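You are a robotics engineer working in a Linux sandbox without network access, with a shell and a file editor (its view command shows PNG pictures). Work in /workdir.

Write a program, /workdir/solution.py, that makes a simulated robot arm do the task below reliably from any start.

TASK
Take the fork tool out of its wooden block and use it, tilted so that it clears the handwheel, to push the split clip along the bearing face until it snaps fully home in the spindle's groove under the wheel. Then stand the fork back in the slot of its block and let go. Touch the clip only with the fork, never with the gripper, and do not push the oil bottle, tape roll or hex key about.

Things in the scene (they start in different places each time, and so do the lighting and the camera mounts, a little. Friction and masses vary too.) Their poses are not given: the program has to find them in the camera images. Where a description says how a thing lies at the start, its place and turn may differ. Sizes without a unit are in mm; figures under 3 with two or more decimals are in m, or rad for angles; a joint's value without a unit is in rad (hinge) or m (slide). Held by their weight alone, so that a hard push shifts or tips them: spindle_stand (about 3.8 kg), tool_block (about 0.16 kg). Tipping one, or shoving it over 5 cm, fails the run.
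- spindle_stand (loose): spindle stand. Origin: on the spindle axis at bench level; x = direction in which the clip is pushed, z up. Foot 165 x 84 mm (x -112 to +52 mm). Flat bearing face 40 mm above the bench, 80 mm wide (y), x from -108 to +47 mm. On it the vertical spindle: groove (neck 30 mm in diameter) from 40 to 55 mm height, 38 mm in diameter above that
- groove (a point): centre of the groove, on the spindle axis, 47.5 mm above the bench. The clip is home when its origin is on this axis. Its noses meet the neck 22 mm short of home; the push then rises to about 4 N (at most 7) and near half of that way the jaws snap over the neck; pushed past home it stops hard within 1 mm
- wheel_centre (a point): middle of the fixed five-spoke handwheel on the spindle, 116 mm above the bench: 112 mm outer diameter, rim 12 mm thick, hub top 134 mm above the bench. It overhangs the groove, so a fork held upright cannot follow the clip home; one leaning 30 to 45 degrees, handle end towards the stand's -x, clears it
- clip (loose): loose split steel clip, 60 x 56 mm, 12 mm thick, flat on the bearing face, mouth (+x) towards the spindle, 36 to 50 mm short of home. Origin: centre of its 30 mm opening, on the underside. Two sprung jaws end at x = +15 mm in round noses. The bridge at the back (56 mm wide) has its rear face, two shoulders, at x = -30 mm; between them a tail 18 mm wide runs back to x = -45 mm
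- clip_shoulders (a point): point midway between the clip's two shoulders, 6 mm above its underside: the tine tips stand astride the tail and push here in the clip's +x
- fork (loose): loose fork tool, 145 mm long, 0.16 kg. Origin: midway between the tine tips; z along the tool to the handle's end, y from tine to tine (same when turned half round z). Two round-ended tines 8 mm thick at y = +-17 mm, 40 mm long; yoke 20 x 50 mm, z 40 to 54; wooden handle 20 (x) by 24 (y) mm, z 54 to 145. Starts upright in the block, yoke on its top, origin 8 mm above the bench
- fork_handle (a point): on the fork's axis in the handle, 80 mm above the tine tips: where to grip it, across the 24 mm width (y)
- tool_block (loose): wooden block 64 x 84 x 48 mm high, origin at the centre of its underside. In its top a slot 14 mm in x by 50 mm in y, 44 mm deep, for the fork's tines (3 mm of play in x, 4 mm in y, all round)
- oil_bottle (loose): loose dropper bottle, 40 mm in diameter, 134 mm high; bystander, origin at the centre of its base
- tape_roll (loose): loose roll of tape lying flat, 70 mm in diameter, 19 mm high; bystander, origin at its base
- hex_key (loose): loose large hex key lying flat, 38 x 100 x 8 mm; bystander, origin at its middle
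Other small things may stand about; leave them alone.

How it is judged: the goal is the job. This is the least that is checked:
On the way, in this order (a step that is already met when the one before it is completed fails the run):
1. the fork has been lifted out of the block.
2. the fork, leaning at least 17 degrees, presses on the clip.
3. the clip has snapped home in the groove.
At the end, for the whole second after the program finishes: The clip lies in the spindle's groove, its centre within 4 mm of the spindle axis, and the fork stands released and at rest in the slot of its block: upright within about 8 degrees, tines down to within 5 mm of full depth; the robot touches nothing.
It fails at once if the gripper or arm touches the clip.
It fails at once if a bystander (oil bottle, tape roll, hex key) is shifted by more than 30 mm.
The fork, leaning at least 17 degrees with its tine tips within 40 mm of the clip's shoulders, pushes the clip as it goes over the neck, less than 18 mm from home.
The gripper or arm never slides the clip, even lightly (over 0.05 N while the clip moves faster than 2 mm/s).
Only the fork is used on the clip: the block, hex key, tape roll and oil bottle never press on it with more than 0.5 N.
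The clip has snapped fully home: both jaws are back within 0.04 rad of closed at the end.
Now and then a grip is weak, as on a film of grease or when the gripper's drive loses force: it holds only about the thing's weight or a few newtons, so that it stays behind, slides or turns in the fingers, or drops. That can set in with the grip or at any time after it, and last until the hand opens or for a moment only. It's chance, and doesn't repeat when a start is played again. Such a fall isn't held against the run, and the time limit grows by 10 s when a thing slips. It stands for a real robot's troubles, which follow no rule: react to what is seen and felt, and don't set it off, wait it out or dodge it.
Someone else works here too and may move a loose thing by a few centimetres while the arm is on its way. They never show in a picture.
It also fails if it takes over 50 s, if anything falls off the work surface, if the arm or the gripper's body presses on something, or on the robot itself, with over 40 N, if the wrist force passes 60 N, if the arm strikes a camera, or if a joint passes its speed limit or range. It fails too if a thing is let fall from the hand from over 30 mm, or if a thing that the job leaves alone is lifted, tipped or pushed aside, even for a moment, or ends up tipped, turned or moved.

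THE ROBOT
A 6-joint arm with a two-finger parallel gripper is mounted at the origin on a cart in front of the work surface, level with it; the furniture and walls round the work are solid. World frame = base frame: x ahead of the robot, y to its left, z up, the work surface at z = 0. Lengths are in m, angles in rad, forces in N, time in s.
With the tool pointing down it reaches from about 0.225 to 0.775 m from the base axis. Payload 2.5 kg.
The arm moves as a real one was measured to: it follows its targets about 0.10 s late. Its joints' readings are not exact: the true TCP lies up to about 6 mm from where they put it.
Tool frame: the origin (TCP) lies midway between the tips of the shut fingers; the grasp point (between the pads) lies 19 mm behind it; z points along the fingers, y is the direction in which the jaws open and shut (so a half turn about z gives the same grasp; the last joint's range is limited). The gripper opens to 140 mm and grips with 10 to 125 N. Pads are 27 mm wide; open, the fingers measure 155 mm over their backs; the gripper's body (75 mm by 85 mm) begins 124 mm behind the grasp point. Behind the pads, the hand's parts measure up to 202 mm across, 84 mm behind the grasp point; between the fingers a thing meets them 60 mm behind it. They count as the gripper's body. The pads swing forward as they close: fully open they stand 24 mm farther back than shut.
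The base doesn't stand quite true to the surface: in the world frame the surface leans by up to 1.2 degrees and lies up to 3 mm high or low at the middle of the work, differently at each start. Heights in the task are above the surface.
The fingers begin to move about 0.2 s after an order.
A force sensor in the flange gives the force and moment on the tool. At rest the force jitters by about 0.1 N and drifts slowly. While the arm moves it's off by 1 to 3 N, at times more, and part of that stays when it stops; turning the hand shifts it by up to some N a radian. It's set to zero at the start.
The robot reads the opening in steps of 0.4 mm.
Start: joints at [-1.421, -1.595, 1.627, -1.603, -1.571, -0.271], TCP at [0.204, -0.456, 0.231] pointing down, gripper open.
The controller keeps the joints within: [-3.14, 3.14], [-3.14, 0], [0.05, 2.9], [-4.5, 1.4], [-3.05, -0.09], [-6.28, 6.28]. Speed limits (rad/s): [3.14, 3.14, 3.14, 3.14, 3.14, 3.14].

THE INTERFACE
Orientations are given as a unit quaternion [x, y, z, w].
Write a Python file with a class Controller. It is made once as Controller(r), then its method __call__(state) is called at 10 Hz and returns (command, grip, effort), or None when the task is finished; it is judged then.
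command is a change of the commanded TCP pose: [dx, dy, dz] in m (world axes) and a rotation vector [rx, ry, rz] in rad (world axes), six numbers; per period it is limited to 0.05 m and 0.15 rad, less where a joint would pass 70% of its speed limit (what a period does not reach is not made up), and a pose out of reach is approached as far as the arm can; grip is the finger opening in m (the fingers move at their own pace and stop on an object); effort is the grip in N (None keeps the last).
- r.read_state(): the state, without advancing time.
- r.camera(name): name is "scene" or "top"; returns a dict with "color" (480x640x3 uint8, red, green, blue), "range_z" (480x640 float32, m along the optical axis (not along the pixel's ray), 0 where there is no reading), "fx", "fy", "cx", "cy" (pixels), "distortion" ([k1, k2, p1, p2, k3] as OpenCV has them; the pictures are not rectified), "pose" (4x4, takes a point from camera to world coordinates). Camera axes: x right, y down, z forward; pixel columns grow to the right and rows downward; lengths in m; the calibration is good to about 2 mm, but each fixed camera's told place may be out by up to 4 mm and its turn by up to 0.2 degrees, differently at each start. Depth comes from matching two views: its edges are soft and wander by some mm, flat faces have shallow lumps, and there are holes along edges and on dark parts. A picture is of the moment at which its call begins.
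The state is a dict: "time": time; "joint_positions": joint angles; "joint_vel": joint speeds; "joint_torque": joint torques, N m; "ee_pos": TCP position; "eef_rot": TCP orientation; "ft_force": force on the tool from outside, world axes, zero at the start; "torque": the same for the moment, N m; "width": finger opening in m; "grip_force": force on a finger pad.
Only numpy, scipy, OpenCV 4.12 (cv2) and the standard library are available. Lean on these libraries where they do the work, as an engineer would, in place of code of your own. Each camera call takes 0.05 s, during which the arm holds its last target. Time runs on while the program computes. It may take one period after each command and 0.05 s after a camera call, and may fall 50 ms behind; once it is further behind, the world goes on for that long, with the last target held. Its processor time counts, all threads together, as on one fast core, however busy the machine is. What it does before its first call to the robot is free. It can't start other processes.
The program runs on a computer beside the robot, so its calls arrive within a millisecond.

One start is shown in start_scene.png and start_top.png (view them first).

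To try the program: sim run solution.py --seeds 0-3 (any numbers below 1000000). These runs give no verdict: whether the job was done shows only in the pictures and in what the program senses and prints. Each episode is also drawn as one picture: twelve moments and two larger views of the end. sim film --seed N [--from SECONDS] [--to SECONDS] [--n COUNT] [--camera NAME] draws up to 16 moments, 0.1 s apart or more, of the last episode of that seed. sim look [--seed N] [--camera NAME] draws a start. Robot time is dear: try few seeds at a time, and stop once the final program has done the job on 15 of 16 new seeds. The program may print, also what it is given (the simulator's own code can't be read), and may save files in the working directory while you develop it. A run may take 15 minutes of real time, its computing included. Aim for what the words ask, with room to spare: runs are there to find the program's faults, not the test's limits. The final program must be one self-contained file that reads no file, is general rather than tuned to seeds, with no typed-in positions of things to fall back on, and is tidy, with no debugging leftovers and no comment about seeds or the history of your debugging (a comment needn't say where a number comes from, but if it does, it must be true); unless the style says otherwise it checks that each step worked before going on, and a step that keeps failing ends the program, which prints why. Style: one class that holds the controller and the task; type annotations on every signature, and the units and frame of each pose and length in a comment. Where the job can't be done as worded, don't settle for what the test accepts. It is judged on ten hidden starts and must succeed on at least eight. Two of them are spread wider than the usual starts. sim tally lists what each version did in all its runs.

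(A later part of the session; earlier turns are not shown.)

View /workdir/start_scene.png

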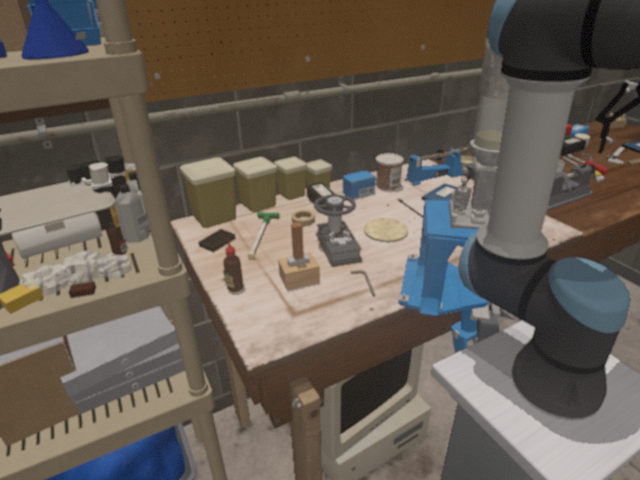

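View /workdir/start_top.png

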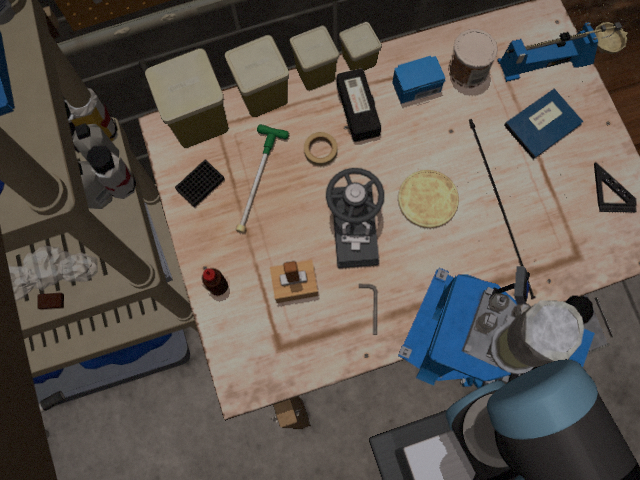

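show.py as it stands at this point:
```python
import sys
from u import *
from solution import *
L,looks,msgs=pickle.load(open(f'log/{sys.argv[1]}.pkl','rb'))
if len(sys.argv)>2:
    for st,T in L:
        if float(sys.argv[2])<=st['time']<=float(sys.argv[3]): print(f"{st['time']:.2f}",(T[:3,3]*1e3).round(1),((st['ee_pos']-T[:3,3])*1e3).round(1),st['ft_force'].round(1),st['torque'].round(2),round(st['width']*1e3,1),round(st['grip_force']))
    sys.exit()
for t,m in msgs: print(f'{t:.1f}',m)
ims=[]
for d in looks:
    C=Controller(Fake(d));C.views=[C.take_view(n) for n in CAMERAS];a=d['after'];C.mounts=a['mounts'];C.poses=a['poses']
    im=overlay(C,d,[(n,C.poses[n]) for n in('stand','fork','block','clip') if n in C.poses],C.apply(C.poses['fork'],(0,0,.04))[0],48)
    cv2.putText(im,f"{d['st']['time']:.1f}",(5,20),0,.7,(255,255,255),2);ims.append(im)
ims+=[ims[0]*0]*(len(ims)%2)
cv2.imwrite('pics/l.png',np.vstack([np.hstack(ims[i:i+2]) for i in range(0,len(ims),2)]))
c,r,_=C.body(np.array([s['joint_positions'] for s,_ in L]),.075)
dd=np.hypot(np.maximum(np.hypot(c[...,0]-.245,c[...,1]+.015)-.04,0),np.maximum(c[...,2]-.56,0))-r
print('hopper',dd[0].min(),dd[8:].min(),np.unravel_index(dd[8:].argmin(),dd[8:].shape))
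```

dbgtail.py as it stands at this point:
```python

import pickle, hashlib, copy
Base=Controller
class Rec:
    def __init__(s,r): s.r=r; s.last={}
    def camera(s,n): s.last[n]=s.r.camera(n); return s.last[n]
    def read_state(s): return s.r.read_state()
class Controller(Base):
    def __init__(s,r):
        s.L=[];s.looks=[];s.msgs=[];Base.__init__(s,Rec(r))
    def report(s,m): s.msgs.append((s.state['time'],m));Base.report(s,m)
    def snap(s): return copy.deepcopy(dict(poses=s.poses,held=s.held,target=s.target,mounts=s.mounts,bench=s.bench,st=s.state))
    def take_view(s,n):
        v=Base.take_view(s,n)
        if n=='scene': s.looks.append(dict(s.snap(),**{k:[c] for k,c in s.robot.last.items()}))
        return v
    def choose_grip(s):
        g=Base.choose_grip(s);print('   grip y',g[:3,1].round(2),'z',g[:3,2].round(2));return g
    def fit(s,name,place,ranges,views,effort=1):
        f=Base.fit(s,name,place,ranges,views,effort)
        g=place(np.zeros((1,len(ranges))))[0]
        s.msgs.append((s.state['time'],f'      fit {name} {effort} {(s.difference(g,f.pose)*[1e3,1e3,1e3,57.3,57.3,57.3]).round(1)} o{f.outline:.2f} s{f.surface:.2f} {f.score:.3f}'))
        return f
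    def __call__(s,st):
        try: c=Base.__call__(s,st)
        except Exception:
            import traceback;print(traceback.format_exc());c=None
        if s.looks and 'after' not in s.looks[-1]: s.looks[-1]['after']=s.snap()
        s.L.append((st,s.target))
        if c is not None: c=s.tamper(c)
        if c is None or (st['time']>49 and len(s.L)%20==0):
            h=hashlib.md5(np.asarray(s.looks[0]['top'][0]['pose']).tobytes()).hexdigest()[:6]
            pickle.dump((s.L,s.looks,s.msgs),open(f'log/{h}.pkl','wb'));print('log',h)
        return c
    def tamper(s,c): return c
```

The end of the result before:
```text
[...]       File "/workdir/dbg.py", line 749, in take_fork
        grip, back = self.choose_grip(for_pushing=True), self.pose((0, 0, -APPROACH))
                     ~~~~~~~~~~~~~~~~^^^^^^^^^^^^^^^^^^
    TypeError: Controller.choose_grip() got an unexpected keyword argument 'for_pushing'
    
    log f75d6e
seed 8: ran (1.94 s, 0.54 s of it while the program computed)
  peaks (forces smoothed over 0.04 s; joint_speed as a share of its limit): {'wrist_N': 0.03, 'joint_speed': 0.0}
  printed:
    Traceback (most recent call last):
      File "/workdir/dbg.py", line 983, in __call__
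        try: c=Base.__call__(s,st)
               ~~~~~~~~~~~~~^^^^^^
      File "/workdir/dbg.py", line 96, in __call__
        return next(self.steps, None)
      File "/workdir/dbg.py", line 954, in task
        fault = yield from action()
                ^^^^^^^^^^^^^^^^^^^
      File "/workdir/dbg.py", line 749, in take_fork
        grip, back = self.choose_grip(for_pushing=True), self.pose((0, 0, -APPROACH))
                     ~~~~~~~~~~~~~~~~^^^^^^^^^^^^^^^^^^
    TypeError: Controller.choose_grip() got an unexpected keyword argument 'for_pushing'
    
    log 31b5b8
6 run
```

```bash
cd /workdir; sed -i 's/def choose_grip(s):/def choose_grip(s,**k):/; s/Base.choose_grip(s)/Base.choose_grip(s,**k)/' dbgtail.py; cat solution.py dbgtail.py > dbg.py; sim run dbg.py --seeds 3-6
```

```text
seed 3: ran (24.45 s, 3.05 s of it while the program computed)
  peaks (forces smoothed over 0.04 s; joint_speed as a share of its limit): {'wrist_N': 12.44, 'joint_speed': 0.49}
  printed:
       grip y [ 1. -0.  0.] z [ 0.    0.34 -0.94]
      6.8 s  take_fork: done
     14.5 s  hard stop +0.7 mm from where home was seen
     15.6 s  push_clip: done
     22.9 s  return_fork: done
     22.9 s  the clip is home and the fork stands in its block
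    log 94eb0b
seed 4: stopped at 50.00 s: out of time (50.0 s, 5.7 s of it while the program computed)
  peaks (forces smoothed over 0.04 s; joint_speed as a share of its limit): {'wrist_N': 7.81, 'joint_speed': 0.49}
  printed:
       grip y [-0.  1.  0.] z [-0.34 -0.   -0.94]
      6.5 s  take_fork: done
     15.5 s  push_clip: there was no hard stop at home
     23.6 s  push_clip: there was no hard stop at home
     31.8 s  push_clip: there was no hard stop at home
     39.7 s  push_clip: there was no hard stop at home
     46.0 s  hard stop +0.4 mm from where home was seen
     47.1 s  push_clip: done
seed 5: stopped at 50.00 s: out of time (50.0 s, 6.29 s of it while the program computed)
  peaks (forces smoothed over 0.04 s; joint_speed as a share of its limit): {'wrist_N': 17.17, 'joint_speed': 0.42}
  printed:
       grip y [-1.  0. -0.] z [-0.   -0.34 -0.94]
      6.7 s  take_fork: done
      8.7 s  the fork has slid 13 mm and turned 0.01 rad
      8.7 s  push_clip: the grip has given way
     10.5 s  the fork has slid 14 mm and turned 0.01 rad
     16.2 s  return_fork: done
       grip y [-1.  0. -0.] z [-0.   -0.34 -0.94]
     19.6 s  take_fork: done
     21.9 s  the fork has slid 13 mm and turned 0.03 rad
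     21.9 s  push_clip: the grip has given way
     23.8 s  the fork has slid 11 mm and turned 0.02 rad
     29.5 s  return_fork: done
       grip y [-1.  0. -0.] z [-0.   -0.34 -0.94]
     32.8 s  take_fork: done
     38.9 s  push_clip: the tines did not meet the bearing face
     43.8 s  the fork has slid 8 mm and turned 0.00 rad
     43.8 s  push_clip: the grip has given way
seed 6: ran (24.42 s, 2.23 s of it while the program computed)
  peaks (forces smoothed over 0.04 s; joint_speed as a share of its limit): {'wrist_N': 7.98, 'joint_speed': 0.37}
  printed:
       grip y [ 1. -0. -0.] z [ 0.    0.57 -0.82]
      6.7 s  take_fork: done
     14.4 s  hard stop +1.0 mm from where home was seen
     15.5 s  push_clip: done
     23.0 s  return_fork: done
     23.0 s  the clip is home and the fork stands in its block
    log 4868b2
seed 3 drawn, picture: /workdir/pics/film_24_3.png
seed 4 drawn, picture: /workdir/pics/film_24_4.png
seed 5 drawn, picture: /workdir/pics/film_24_5.png
seed 6 drawn, picture: /workdir/pics/film_24_6.png
4 run
```

```bash
cd /workdir; sed -i "s/(st\['time'\]>49 and len(s.L)%20==0)/(st['time']>46 and not hasattr(s,'dumped'))/; s/^            h=hashlib/            s.dumped=1;h=hashlib/" dbgtail.py; cat solution.py dbgtail.py | sed "s/        if c is not None: c=s.tamper(c)/        if st['time']>17: c=None/" > dbg.py;  sim film --seed 4 --from 8 --to 15 --n 6 --camera scene; sim run dbg.py --seeds 4-5; python3 show.py dc06b6 | awk '$1>6'; cp pics/l.png pics/l0.png;  python3 show.py dc06b6 8.5 14.5; python3 show.py b4accf | awk '$1>6 && $1<12'
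```

View /workdir/pics/l0.png

View /workdir/pics/l.png

```text
picture: /workdir/pics/part_0_4.png
seed 4: ran (18.31 s, 1.61 s of it while the program computed)
  peaks (forces smoothed over 0.04 s; joint_speed as a share of its limit): {'wrist_N': 7.71, 'joint_speed': 0.47}
  printed:
       grip y [-0.  1.  0.] z [-0.34 -0.   -0.94]
      6.4 s  take_fork: done
     14.0 s  hard stop +1.2 mm from where home was seen
     15.1 s  push_clip: done
    log dc06b6
seed 5: ran (18.44 s, 1.94 s of it while the program computed)
  peaks (forces smoothed over 0.04 s; joint_speed as a share of its limit): {'wrist_N': 7.02, 'joint_speed': 0.42}
  printed:
       grip y [-1.  0. -0.] z [-0.   -0.34 -0.94]
      6.7 s  take_fork: done
     15.4 s  hard stop +1.7 mm from where home was seen
     16.5 s  push_clip: done
    log b4accf
seed 4 drawn, picture: /workdir/pics/film_26_4.png
seed 5 drawn, picture: /workdir/pics/film_26_5.png
2 run
6.4       fit block 1 [-0.1  0.5 -0.  -0.  -0.  -0.1] o0.52 s0.83 0.847
6.4       fit fork 2 [ 2.8  1.3 -1.2 -0.  -0.8  0. ] o0.55 s0.91 0.916
6.4       fit fork 1 [-0.2  0.1  0.1  0.   0.1 -0. ] o0.55 s0.91 0.914
6.4       fit fork 3 [ 40.8   1.3 -16.8  -1.1 -22.9   0.1] o0.43 s0.41 0.588
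6.4       fit fork 3 [ 2.7  0.9 -1.4 -0.  -0.8  0. ] o0.56 s0.90 0.917
6.4       fit fork 3 [-33.4   6.8  15.2   1.   20.8  -0.1] o0.45 s0.36 0.592
6.4       fit fork 2 [ 0.3  0.5  0.1 -0.  -0.2  0. ] o0.55 s0.91 0.913
6.4       fit stand 1 [ 0.   0.  -0.   0.   0.   0.1] o0.60 s0.58 0.835
6.4 take_fork: done
8.4       fit stand 1 [-0.  0.  0.  0.  0.  0.] o0.62 s0.59 0.855
8.4       fit fork 2 [-2.7  1.8 -1.5  0.4  1.3 -0. ] o0.56 s0.81 0.885
8.4       fit fork 1 [-0.   0.  -0.2  0.   0.1 -0. ] o0.56 s0.84 0.900
8.4       fit fork 3 [ 37.9  -9.6  31.1  -7.2 -21.6   0. ] o0.42 s0.25 0.516
8.4       fit fork 3 [-2.8  1.8 -1.9  0.5  1.5 -0. ] o0.56 s0.82 0.892
8.4       fit fork 3 [-68.8  23.    2.1   6.2  18.7  -0. ] o0.54 s0.18 0.601
8.4       fit fork 2 [-0.   0.  -0.1  0.   0.  -0. ] o0.56 s0.84 0.900
8.4       fit clip 2 [ 1.7 -2.5 -0.  -0.1 -0.  -3.8] o0.67 s0.83 0.999
8.4       fit clip 1 [ 0.  0. -0.  0.  0.  0.] o0.67 s0.83 0.997
8.4       fit clip 2 [-14.4  -1.3   0.2  -0.1  -0.   -4.9] o0.44 s0.82 0.760
8.4       fit clip 1 [-1.9  1.5  0.  -0.  -0.  -2.6] o0.44 s0.69 0.714
14.0 hard stop +1.2 mm from where home was seen
15.1       fit stand 1 [ 0.7 -0.8 -0.  -0.  -0.  -0.3] o0.62 s0.62 0.869
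15.1       fit fork 2 [-0.8  0.4 -3.5  0.4  1.1 -0. ] o0.58 s0.81 0.903
15.1       fit fork 1 [0. 0. 0. 0. 0. 0.] o0.58 s0.80 0.899
15.1       fit fork 3 [-22.5   5.9 -21.8   1.2   3.7  -0. ] o0.49 s0.12 0.529
15.1       fit fork 3 [-0.9  0.3 -4.4  0.5  1.4 -0. ] o0.58 s0.81 0.902
15.1       fit fork 3 [-65.7  21.1  10.4   2.1   6.4  -0. ] o0.53 s0.12 0.570
15.1       fit fork 2 [ 0.1  0.   1.2 -0.1 -0.3  0. ] o0.58 s0.79 0.894
15.1       fit clip 2 [ 13.3 -12.9  -0.1   0.1   0.    6.6] o0.25 s0.37 0.396
15.1       fit clip 1 [ 3.6 -2.5 -0.  -0.  -0.  -1.3] o0.25 s0.41 0.405
15.1       fit clip 2 [-4.3 -8.1  0.1  0.2  0.1 15.6] o0.31 s0.48 0.493
15.1       fit clip 1 [ 0.5 -1.5 -0.   0.   0.   1.3] o0.33 s0.41 0.494
15.1 push_clip: done
hopper -0.006365274144214977 0.03219891418429863 (np.int64(0), np.int64(2))
8.87 [391.7 190.  128.6] [-8.8  2.8  0.4] [ 0.7 -0.4 -1.8] [ 0.64  1.98 -0.01] 22.3 107
8.97 [398.1 188.  128.2] [-11.6   3.8   0.7] [ 1.1 -0.5 -2. ] [ 0.64  2.01 -0.03] 22.3 107
9.07 [404.5 186.  127.7] [-12.1   4.    0.7] [ 0.5 -0.6 -1.7] [ 0.64  2.   -0.03] 22.3 107
9.17 [407.8 184.9 127.5] [-9.   2.9  0.4] [-0.1 -0.9 -1. ] [ 0.64  2.01 -0.03] 22.3 107
9.27 [407.7 184.9 124.9] [-3.4  1.1  2.6] [ 1.2 -1.4 -2.2] [ 0.63  2.   -0.04] 22.3 107
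9.37 [407.7 184.9 122.3] [-0.5  0.1  4.3] [ 0.8 -0.9 -1.5] [ 0.63  1.94 -0.03] 22.3 107
9.47 [407.6 184.9 119.7] [-0.   0.   4.7] [ 1.  -0.9 -1.5] [ 0.63  1.99 -0.02] 22.3 107
9.57 [407.6 184.9 117.1] [0.  0.  4.7] [ 0.6 -1.3 -1.3] [ 0.63  2.   -0.03] 22.3 107
9.67 [407.6 184.9 114.5] [0.  0.  4.7] [ 1.3 -0.8 -1.2] [ 0.64  2.   -0.02] 22.3 107
9.77 [407.6 184.9 114.5] [-0.   0.   2.1] [ 0.7 -0.9 -1.5] [ 0.65  2.01 -0.01] 22.3 107
9.87 [407.6 184.9 114.5] [-0.1 -0.   0.1] [ 0.9 -1.3 -1.6] [ 0.64  2.03 -0.02] 22.3 107
9.97 [407.5 184.9 113.5] [-0.1 -0.   0.8] [ 1.1 -1.2 -1.4] [ 0.63  1.99 -0.02] 22.3 107
10.07 [407.5 184.9 112.5] [-0.   0.   1.6] [ 0.7 -1.1 -1.6] [ 0.65  1.98 -0.01] 22.3 107
10.17 [407.5 184.9 111.5] [-0.   0.   1.7] [ 0.8 -1.  -1.3] [ 0.62  2.   -0.01] 22.3 107
10.27 [407.5 184.9 110.5] [-0.   0.   1.7] [ 0.7 -0.8 -1.6] [ 0.64  1.99 -0.03] 22.3 107
10.37 [407.5 184.9 109.5] [-0.   0.   1.7] [ 0.7 -0.9 -1.6] [ 0.63  2.01 -0.01] 22.3 107
10.47 [407.5 184.9 108.5] [-0.   0.   1.7] [ 0.6 -1.1 -1.3] [ 0.63  2.   -0.04] 22.3 107
10.57 [407.5 184.9 107.5] [-0.   0.   1.7] [ 1.  -0.7 -1.6] [ 0.64  1.99 -0.01] 22.3 107
10.67 [407.4 184.9 106.5] [-0.   0.   1.7] [ 0.8 -1.  -1.5] [ 0.63  1.99 -0.02] 22.3 107
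10.77 [407.4 184.9 105.5] [-0.   0.   1.7] [ 0.6 -1.1 -1.8] [ 0.64  2.   -0.02] 22.3 107
10.87 [407.5 184.9 108.9] [-0.1 -0.  -2.5] [-0.  -0.6  1.3] [ 0.35  1.26 -0.04] 22.3 107
10.97 [407.5 184.9 108.9] [-0.  -0.1 -2.3] [ 1.3 -0.9 -0.8] [ 0.52  1.71 -0.04] 22.3 107
11.07 [407.5 184.9 108.9] [-0.1  0.  -0.6] [ 1.  -0.7 -1.4] [ 0.61  1.95 -0.  ] 22.3 107
11.17 [410.1 183.9 108.9] [-2.7  1.  -0.1] [ 0.7 -1.  -1.8] [ 0.63  2.01 -0.  ] 22.3 107
11.27 [412.8 182.9 108.8] [-4.7  1.7 -0.1] [ 0.6 -0.6 -1.9] [ 0.66  2.03 -0.01] 22.3 107
11.37 [415.4 181.9 108.8] [-5.   1.9 -0.1] [-0.1 -0.4 -1.8] [ 0.65  2.01 -0.01] 22.3 107
11.47 [418.  181.  108.8] [-5.1  1.9 -0.1] [ 0.5 -0.8 -1.9] [ 0.65  2.03 -0.05] 22.3 107
11.57 [420.7 180.  108.7] [-5.1  1.9 -0.1] [ 0.1 -0.8 -2.4] [ 0.65  2.07 -0.01] 22.3 107
11.67 [423.3 179.  108.7] [-5.1  1.9 -0.1] [ 0.7 -0.3 -2.4] [ 0.66  2.06 -0.01] 22.3 107
11.77 [426.  178.  108.6] [-5.1  1.9 -0.1] [ 0.5 -0.7 -2.2] [ 0.66  2.06 -0.02] 22.3 107
11.87 [428.6 177.1 108.6] [-5.1  1.9 -0.1] [ 0.2 -0.9 -1.9] [ 0.66  2.05 -0.01] 22.3 107
11.97 [430.4 176.5 108.6] [-4.2  1.5 -0.2] [ 0.1 -0.7 -1.7] [ 0.68  2.09 -0.02] 22.3 107
12.07 [432.2 175.9 108.6] [-3.6  1.2 -0.2] [ 0.4 -0.5 -2.1] [ 0.66  2.05 -0.04] 22.3 107
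12.17 [434.  175.3 108.5] [-3.5  1.1 -0.2] [-0.4 -0.1 -1.7] [0.77 2.22 0.07] 22.3 107
12.27 [435.8 174.7 108.5] [-3.6  1.1 -0.3] [-2.6  0.2 -1.9] [ 0.75  2.61 -0.19] 22.3 107
12.37 [437.6 174.2 108.5] [-3.6  1.1 -0.3] [-3.2 -0.3 -1.1] [ 0.76  2.82 -0.27] 22.3 107
12.47 [439.5 173.6 108.5] [-3.6  1.2 -0.4] [-3.4 -0.1 -2. ] [ 0.81  2.91 -0.25] 22.3 107
12.57 [441.3 173.  108.4] [-3.6  1.2 -0.4] [-2.9 -0.2 -2.3] [ 0.8   2.83 -0.19] 22.3 107
12.67 [443.1 172.4 108.4] [-3.6  1.1 -0.3] [-1.4 -0.1 -2.1] [ 0.77  2.55 -0.1 ] 22.3 107
12.77 [444.9 171.8 108.4] [-3.6  1.1 -0.3] [-0.2 -0.6 -2. ] [ 0.71  2.23 -0.04] 22.3 107
12.87 [446.7 171.3 108.4] [-3.5  1.1 -0.2] [ 0.4 -0.7 -2.2] [ 0.65  2.02 -0.03] 22.3 107
12.97 [447.5 171.  108.4] [-2.4  0.8 -0.2] [ 0.3 -0.8 -1.6] [ 0.64  2.01 -0.04] 22.3 108
13.07 [448.2 170.8 108.3] [-1.7  0.5 -0.2] [ 0.4 -0.8 -2. ] [ 0.64  2.01 -0.02] 22.3 108
13.17 [449.  170.5 108.3] [-1.5  0.5 -0.2] [ 0.3 -0.6 -1.9] [ 0.63  2.02 -0.02] 22.3 108
13.27 [449.7 170.3 108.3] [-1.5  0.5 -0.2] [ 0.3 -0.5 -1.4] [ 0.64  2.   -0.02] 22.3 108
13.37 [450.5 170.  108.3] [-1.5  0.5 -0.2] [ 0.3 -0.3 -1.8] [ 0.64  2.01 -0.01] 22.3 108
13.47 [451.3 169.8 108.3] [-1.5  0.5 -0.2] [ 0.6 -0.7 -1.9] [ 0.66  2.01 -0.03] 22.3 108
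13.57 [452.  169.5 108.3] [-1.5  0.5 -0.2] [ 0.5 -0.6 -2.2] [ 0.65  2.02 -0.01] 22.3 108
13.67 [452.8 169.3 108.3] [-1.5  0.5 -0.2] [ 0.2 -0.3 -1.7] [ 0.67  2.05 -0.01] 22.3 108
13.77 [453.5 169.1 108.3] [-1.6  0.5 -0.3] [-4.   0.5 -1.5] [ 0.85  2.73 -0.06] 22.3 108
13.87 [450.7 170.  108.3] [ 1.9 -0.5 -0.5] [-7.6  1.7 -1. ] [ 1.09  3.52 -0.1 ] 22.3 108
13.97 [446.5 171.3 109.7] [ 5.9 -1.8 -2. ] [-1.8  0.5 -2.5] [0.97 2.84 0.06] 22.3 108
14.07 [438.  174.1 112.3] [11.8 -3.9 -4. ] [ 1.7 -0.7 -2.3] [ 0.64  2.   -0.02] 22.3 108
14.17 [429.6 176.8 115. ] [15.2 -5.  -5.2] [ 2.4 -1.2 -2.4] [ 0.64  1.98 -0.01] 22.3 108
14.27 [421.2 179.5 117.7] [15.8 -5.2 -5.4] [ 1.4 -1.  -2.3] [ 0.63  2.   -0.03] 22.3 108
14.37 [412.7 182.3 120.4] [15.9 -5.1 -5.3] [ 1.4 -1.2 -1.9] [ 0.64  2.   -0.  ] 22.3 108
14.47 [404.3 185.  123.1] [15.9 -5.1 -5.3] [ 1.  -2.  -1.3] [ 0.64  1.99 -0.03] 22.3 108
6.7       fit block 1 [ 1.2 -0.2 -0.  -0.   0.  -1.5] o0.59 s0.67 0.863
6.7       fit fork 2 [ 3.  -2.6 -0.1 -0.1  0.   0. ] o0.54 s0.52 0.749
6.7       fit fork 1 [-0.  0.  0.  0. -0. -0.] o0.54 s0.48 0.734
6.7       fit fork 3 [-13.  -40.7 -30.1 -21.8   4.7   0.1] o0.36 s0.26 0.452
6.7       fit fork 3 [ 2.7 -3.3  0.1 -0.6  0.1  0. ] o0.54 s0.51 0.745
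6.7       fit fork 3 [ 4.2 39.5  5.6 22.4 -4.8 -0.1] o0.37 s0.35 0.506
6.7       fit fork 2 [ 0.3 -0.2 -0.2 -0.1  0.   0. ] o0.54 s0.49 0.739
6.7       fit stand 1 [ 0.1 -0.  -0.  -0.   0.  -0.3] o0.64 s0.60 0.876
6.7 take_fork: done
8.9       fit stand 1 [-0.3  0.6  0.   0.  -0.   0.6] o0.64 s0.61 0.885
8.9       fit fork 2 [ 0.1  1.4 -6.6 -0.1  0.  -0.1] o0.56 s0.86 0.899
8.9       fit fork 1 [ 0.4 -0.5 -1.8 -0.1  0.  -0.1] o0.53 s0.73 0.817
8.9       fit fork 3 [  3.3 -25.6 -13.2 -17.    3.9 -14.6] o0.41 s0.35 0.542
8.9       fit fork 3 [-0.   0.9 -6.8 -0.3  0.1 -0.2] o0.55 s0.86 0.900
8.9       fit fork 3 [ 9.6 29.9  2.6  8.8 -2.   7.5] o0.49 s0.26 0.593
8.9       fit fork 2 [ 0.5 -3.3 -1.5 -0.9  0.2 -0.7] o0.53 s0.80 0.849
8.9       fit clip 2 [-5.4 -1.6 -0.  -0.   0.1 -6.8] o0.62 s0.76 0.924
8.9       fit clip 1 [-0.1  0.9  0.   0.  -0.   0.8] o0.61 s0.78 0.923
8.9       fit clip 2 [-9.  -8.5 -0.1  0.  -0.   2.4] o0.48 s0.41 0.647
8.9       fit clip 1 [-0.  0.  0. -0.  0. -0.] o0.47 s0.48 0.662
```

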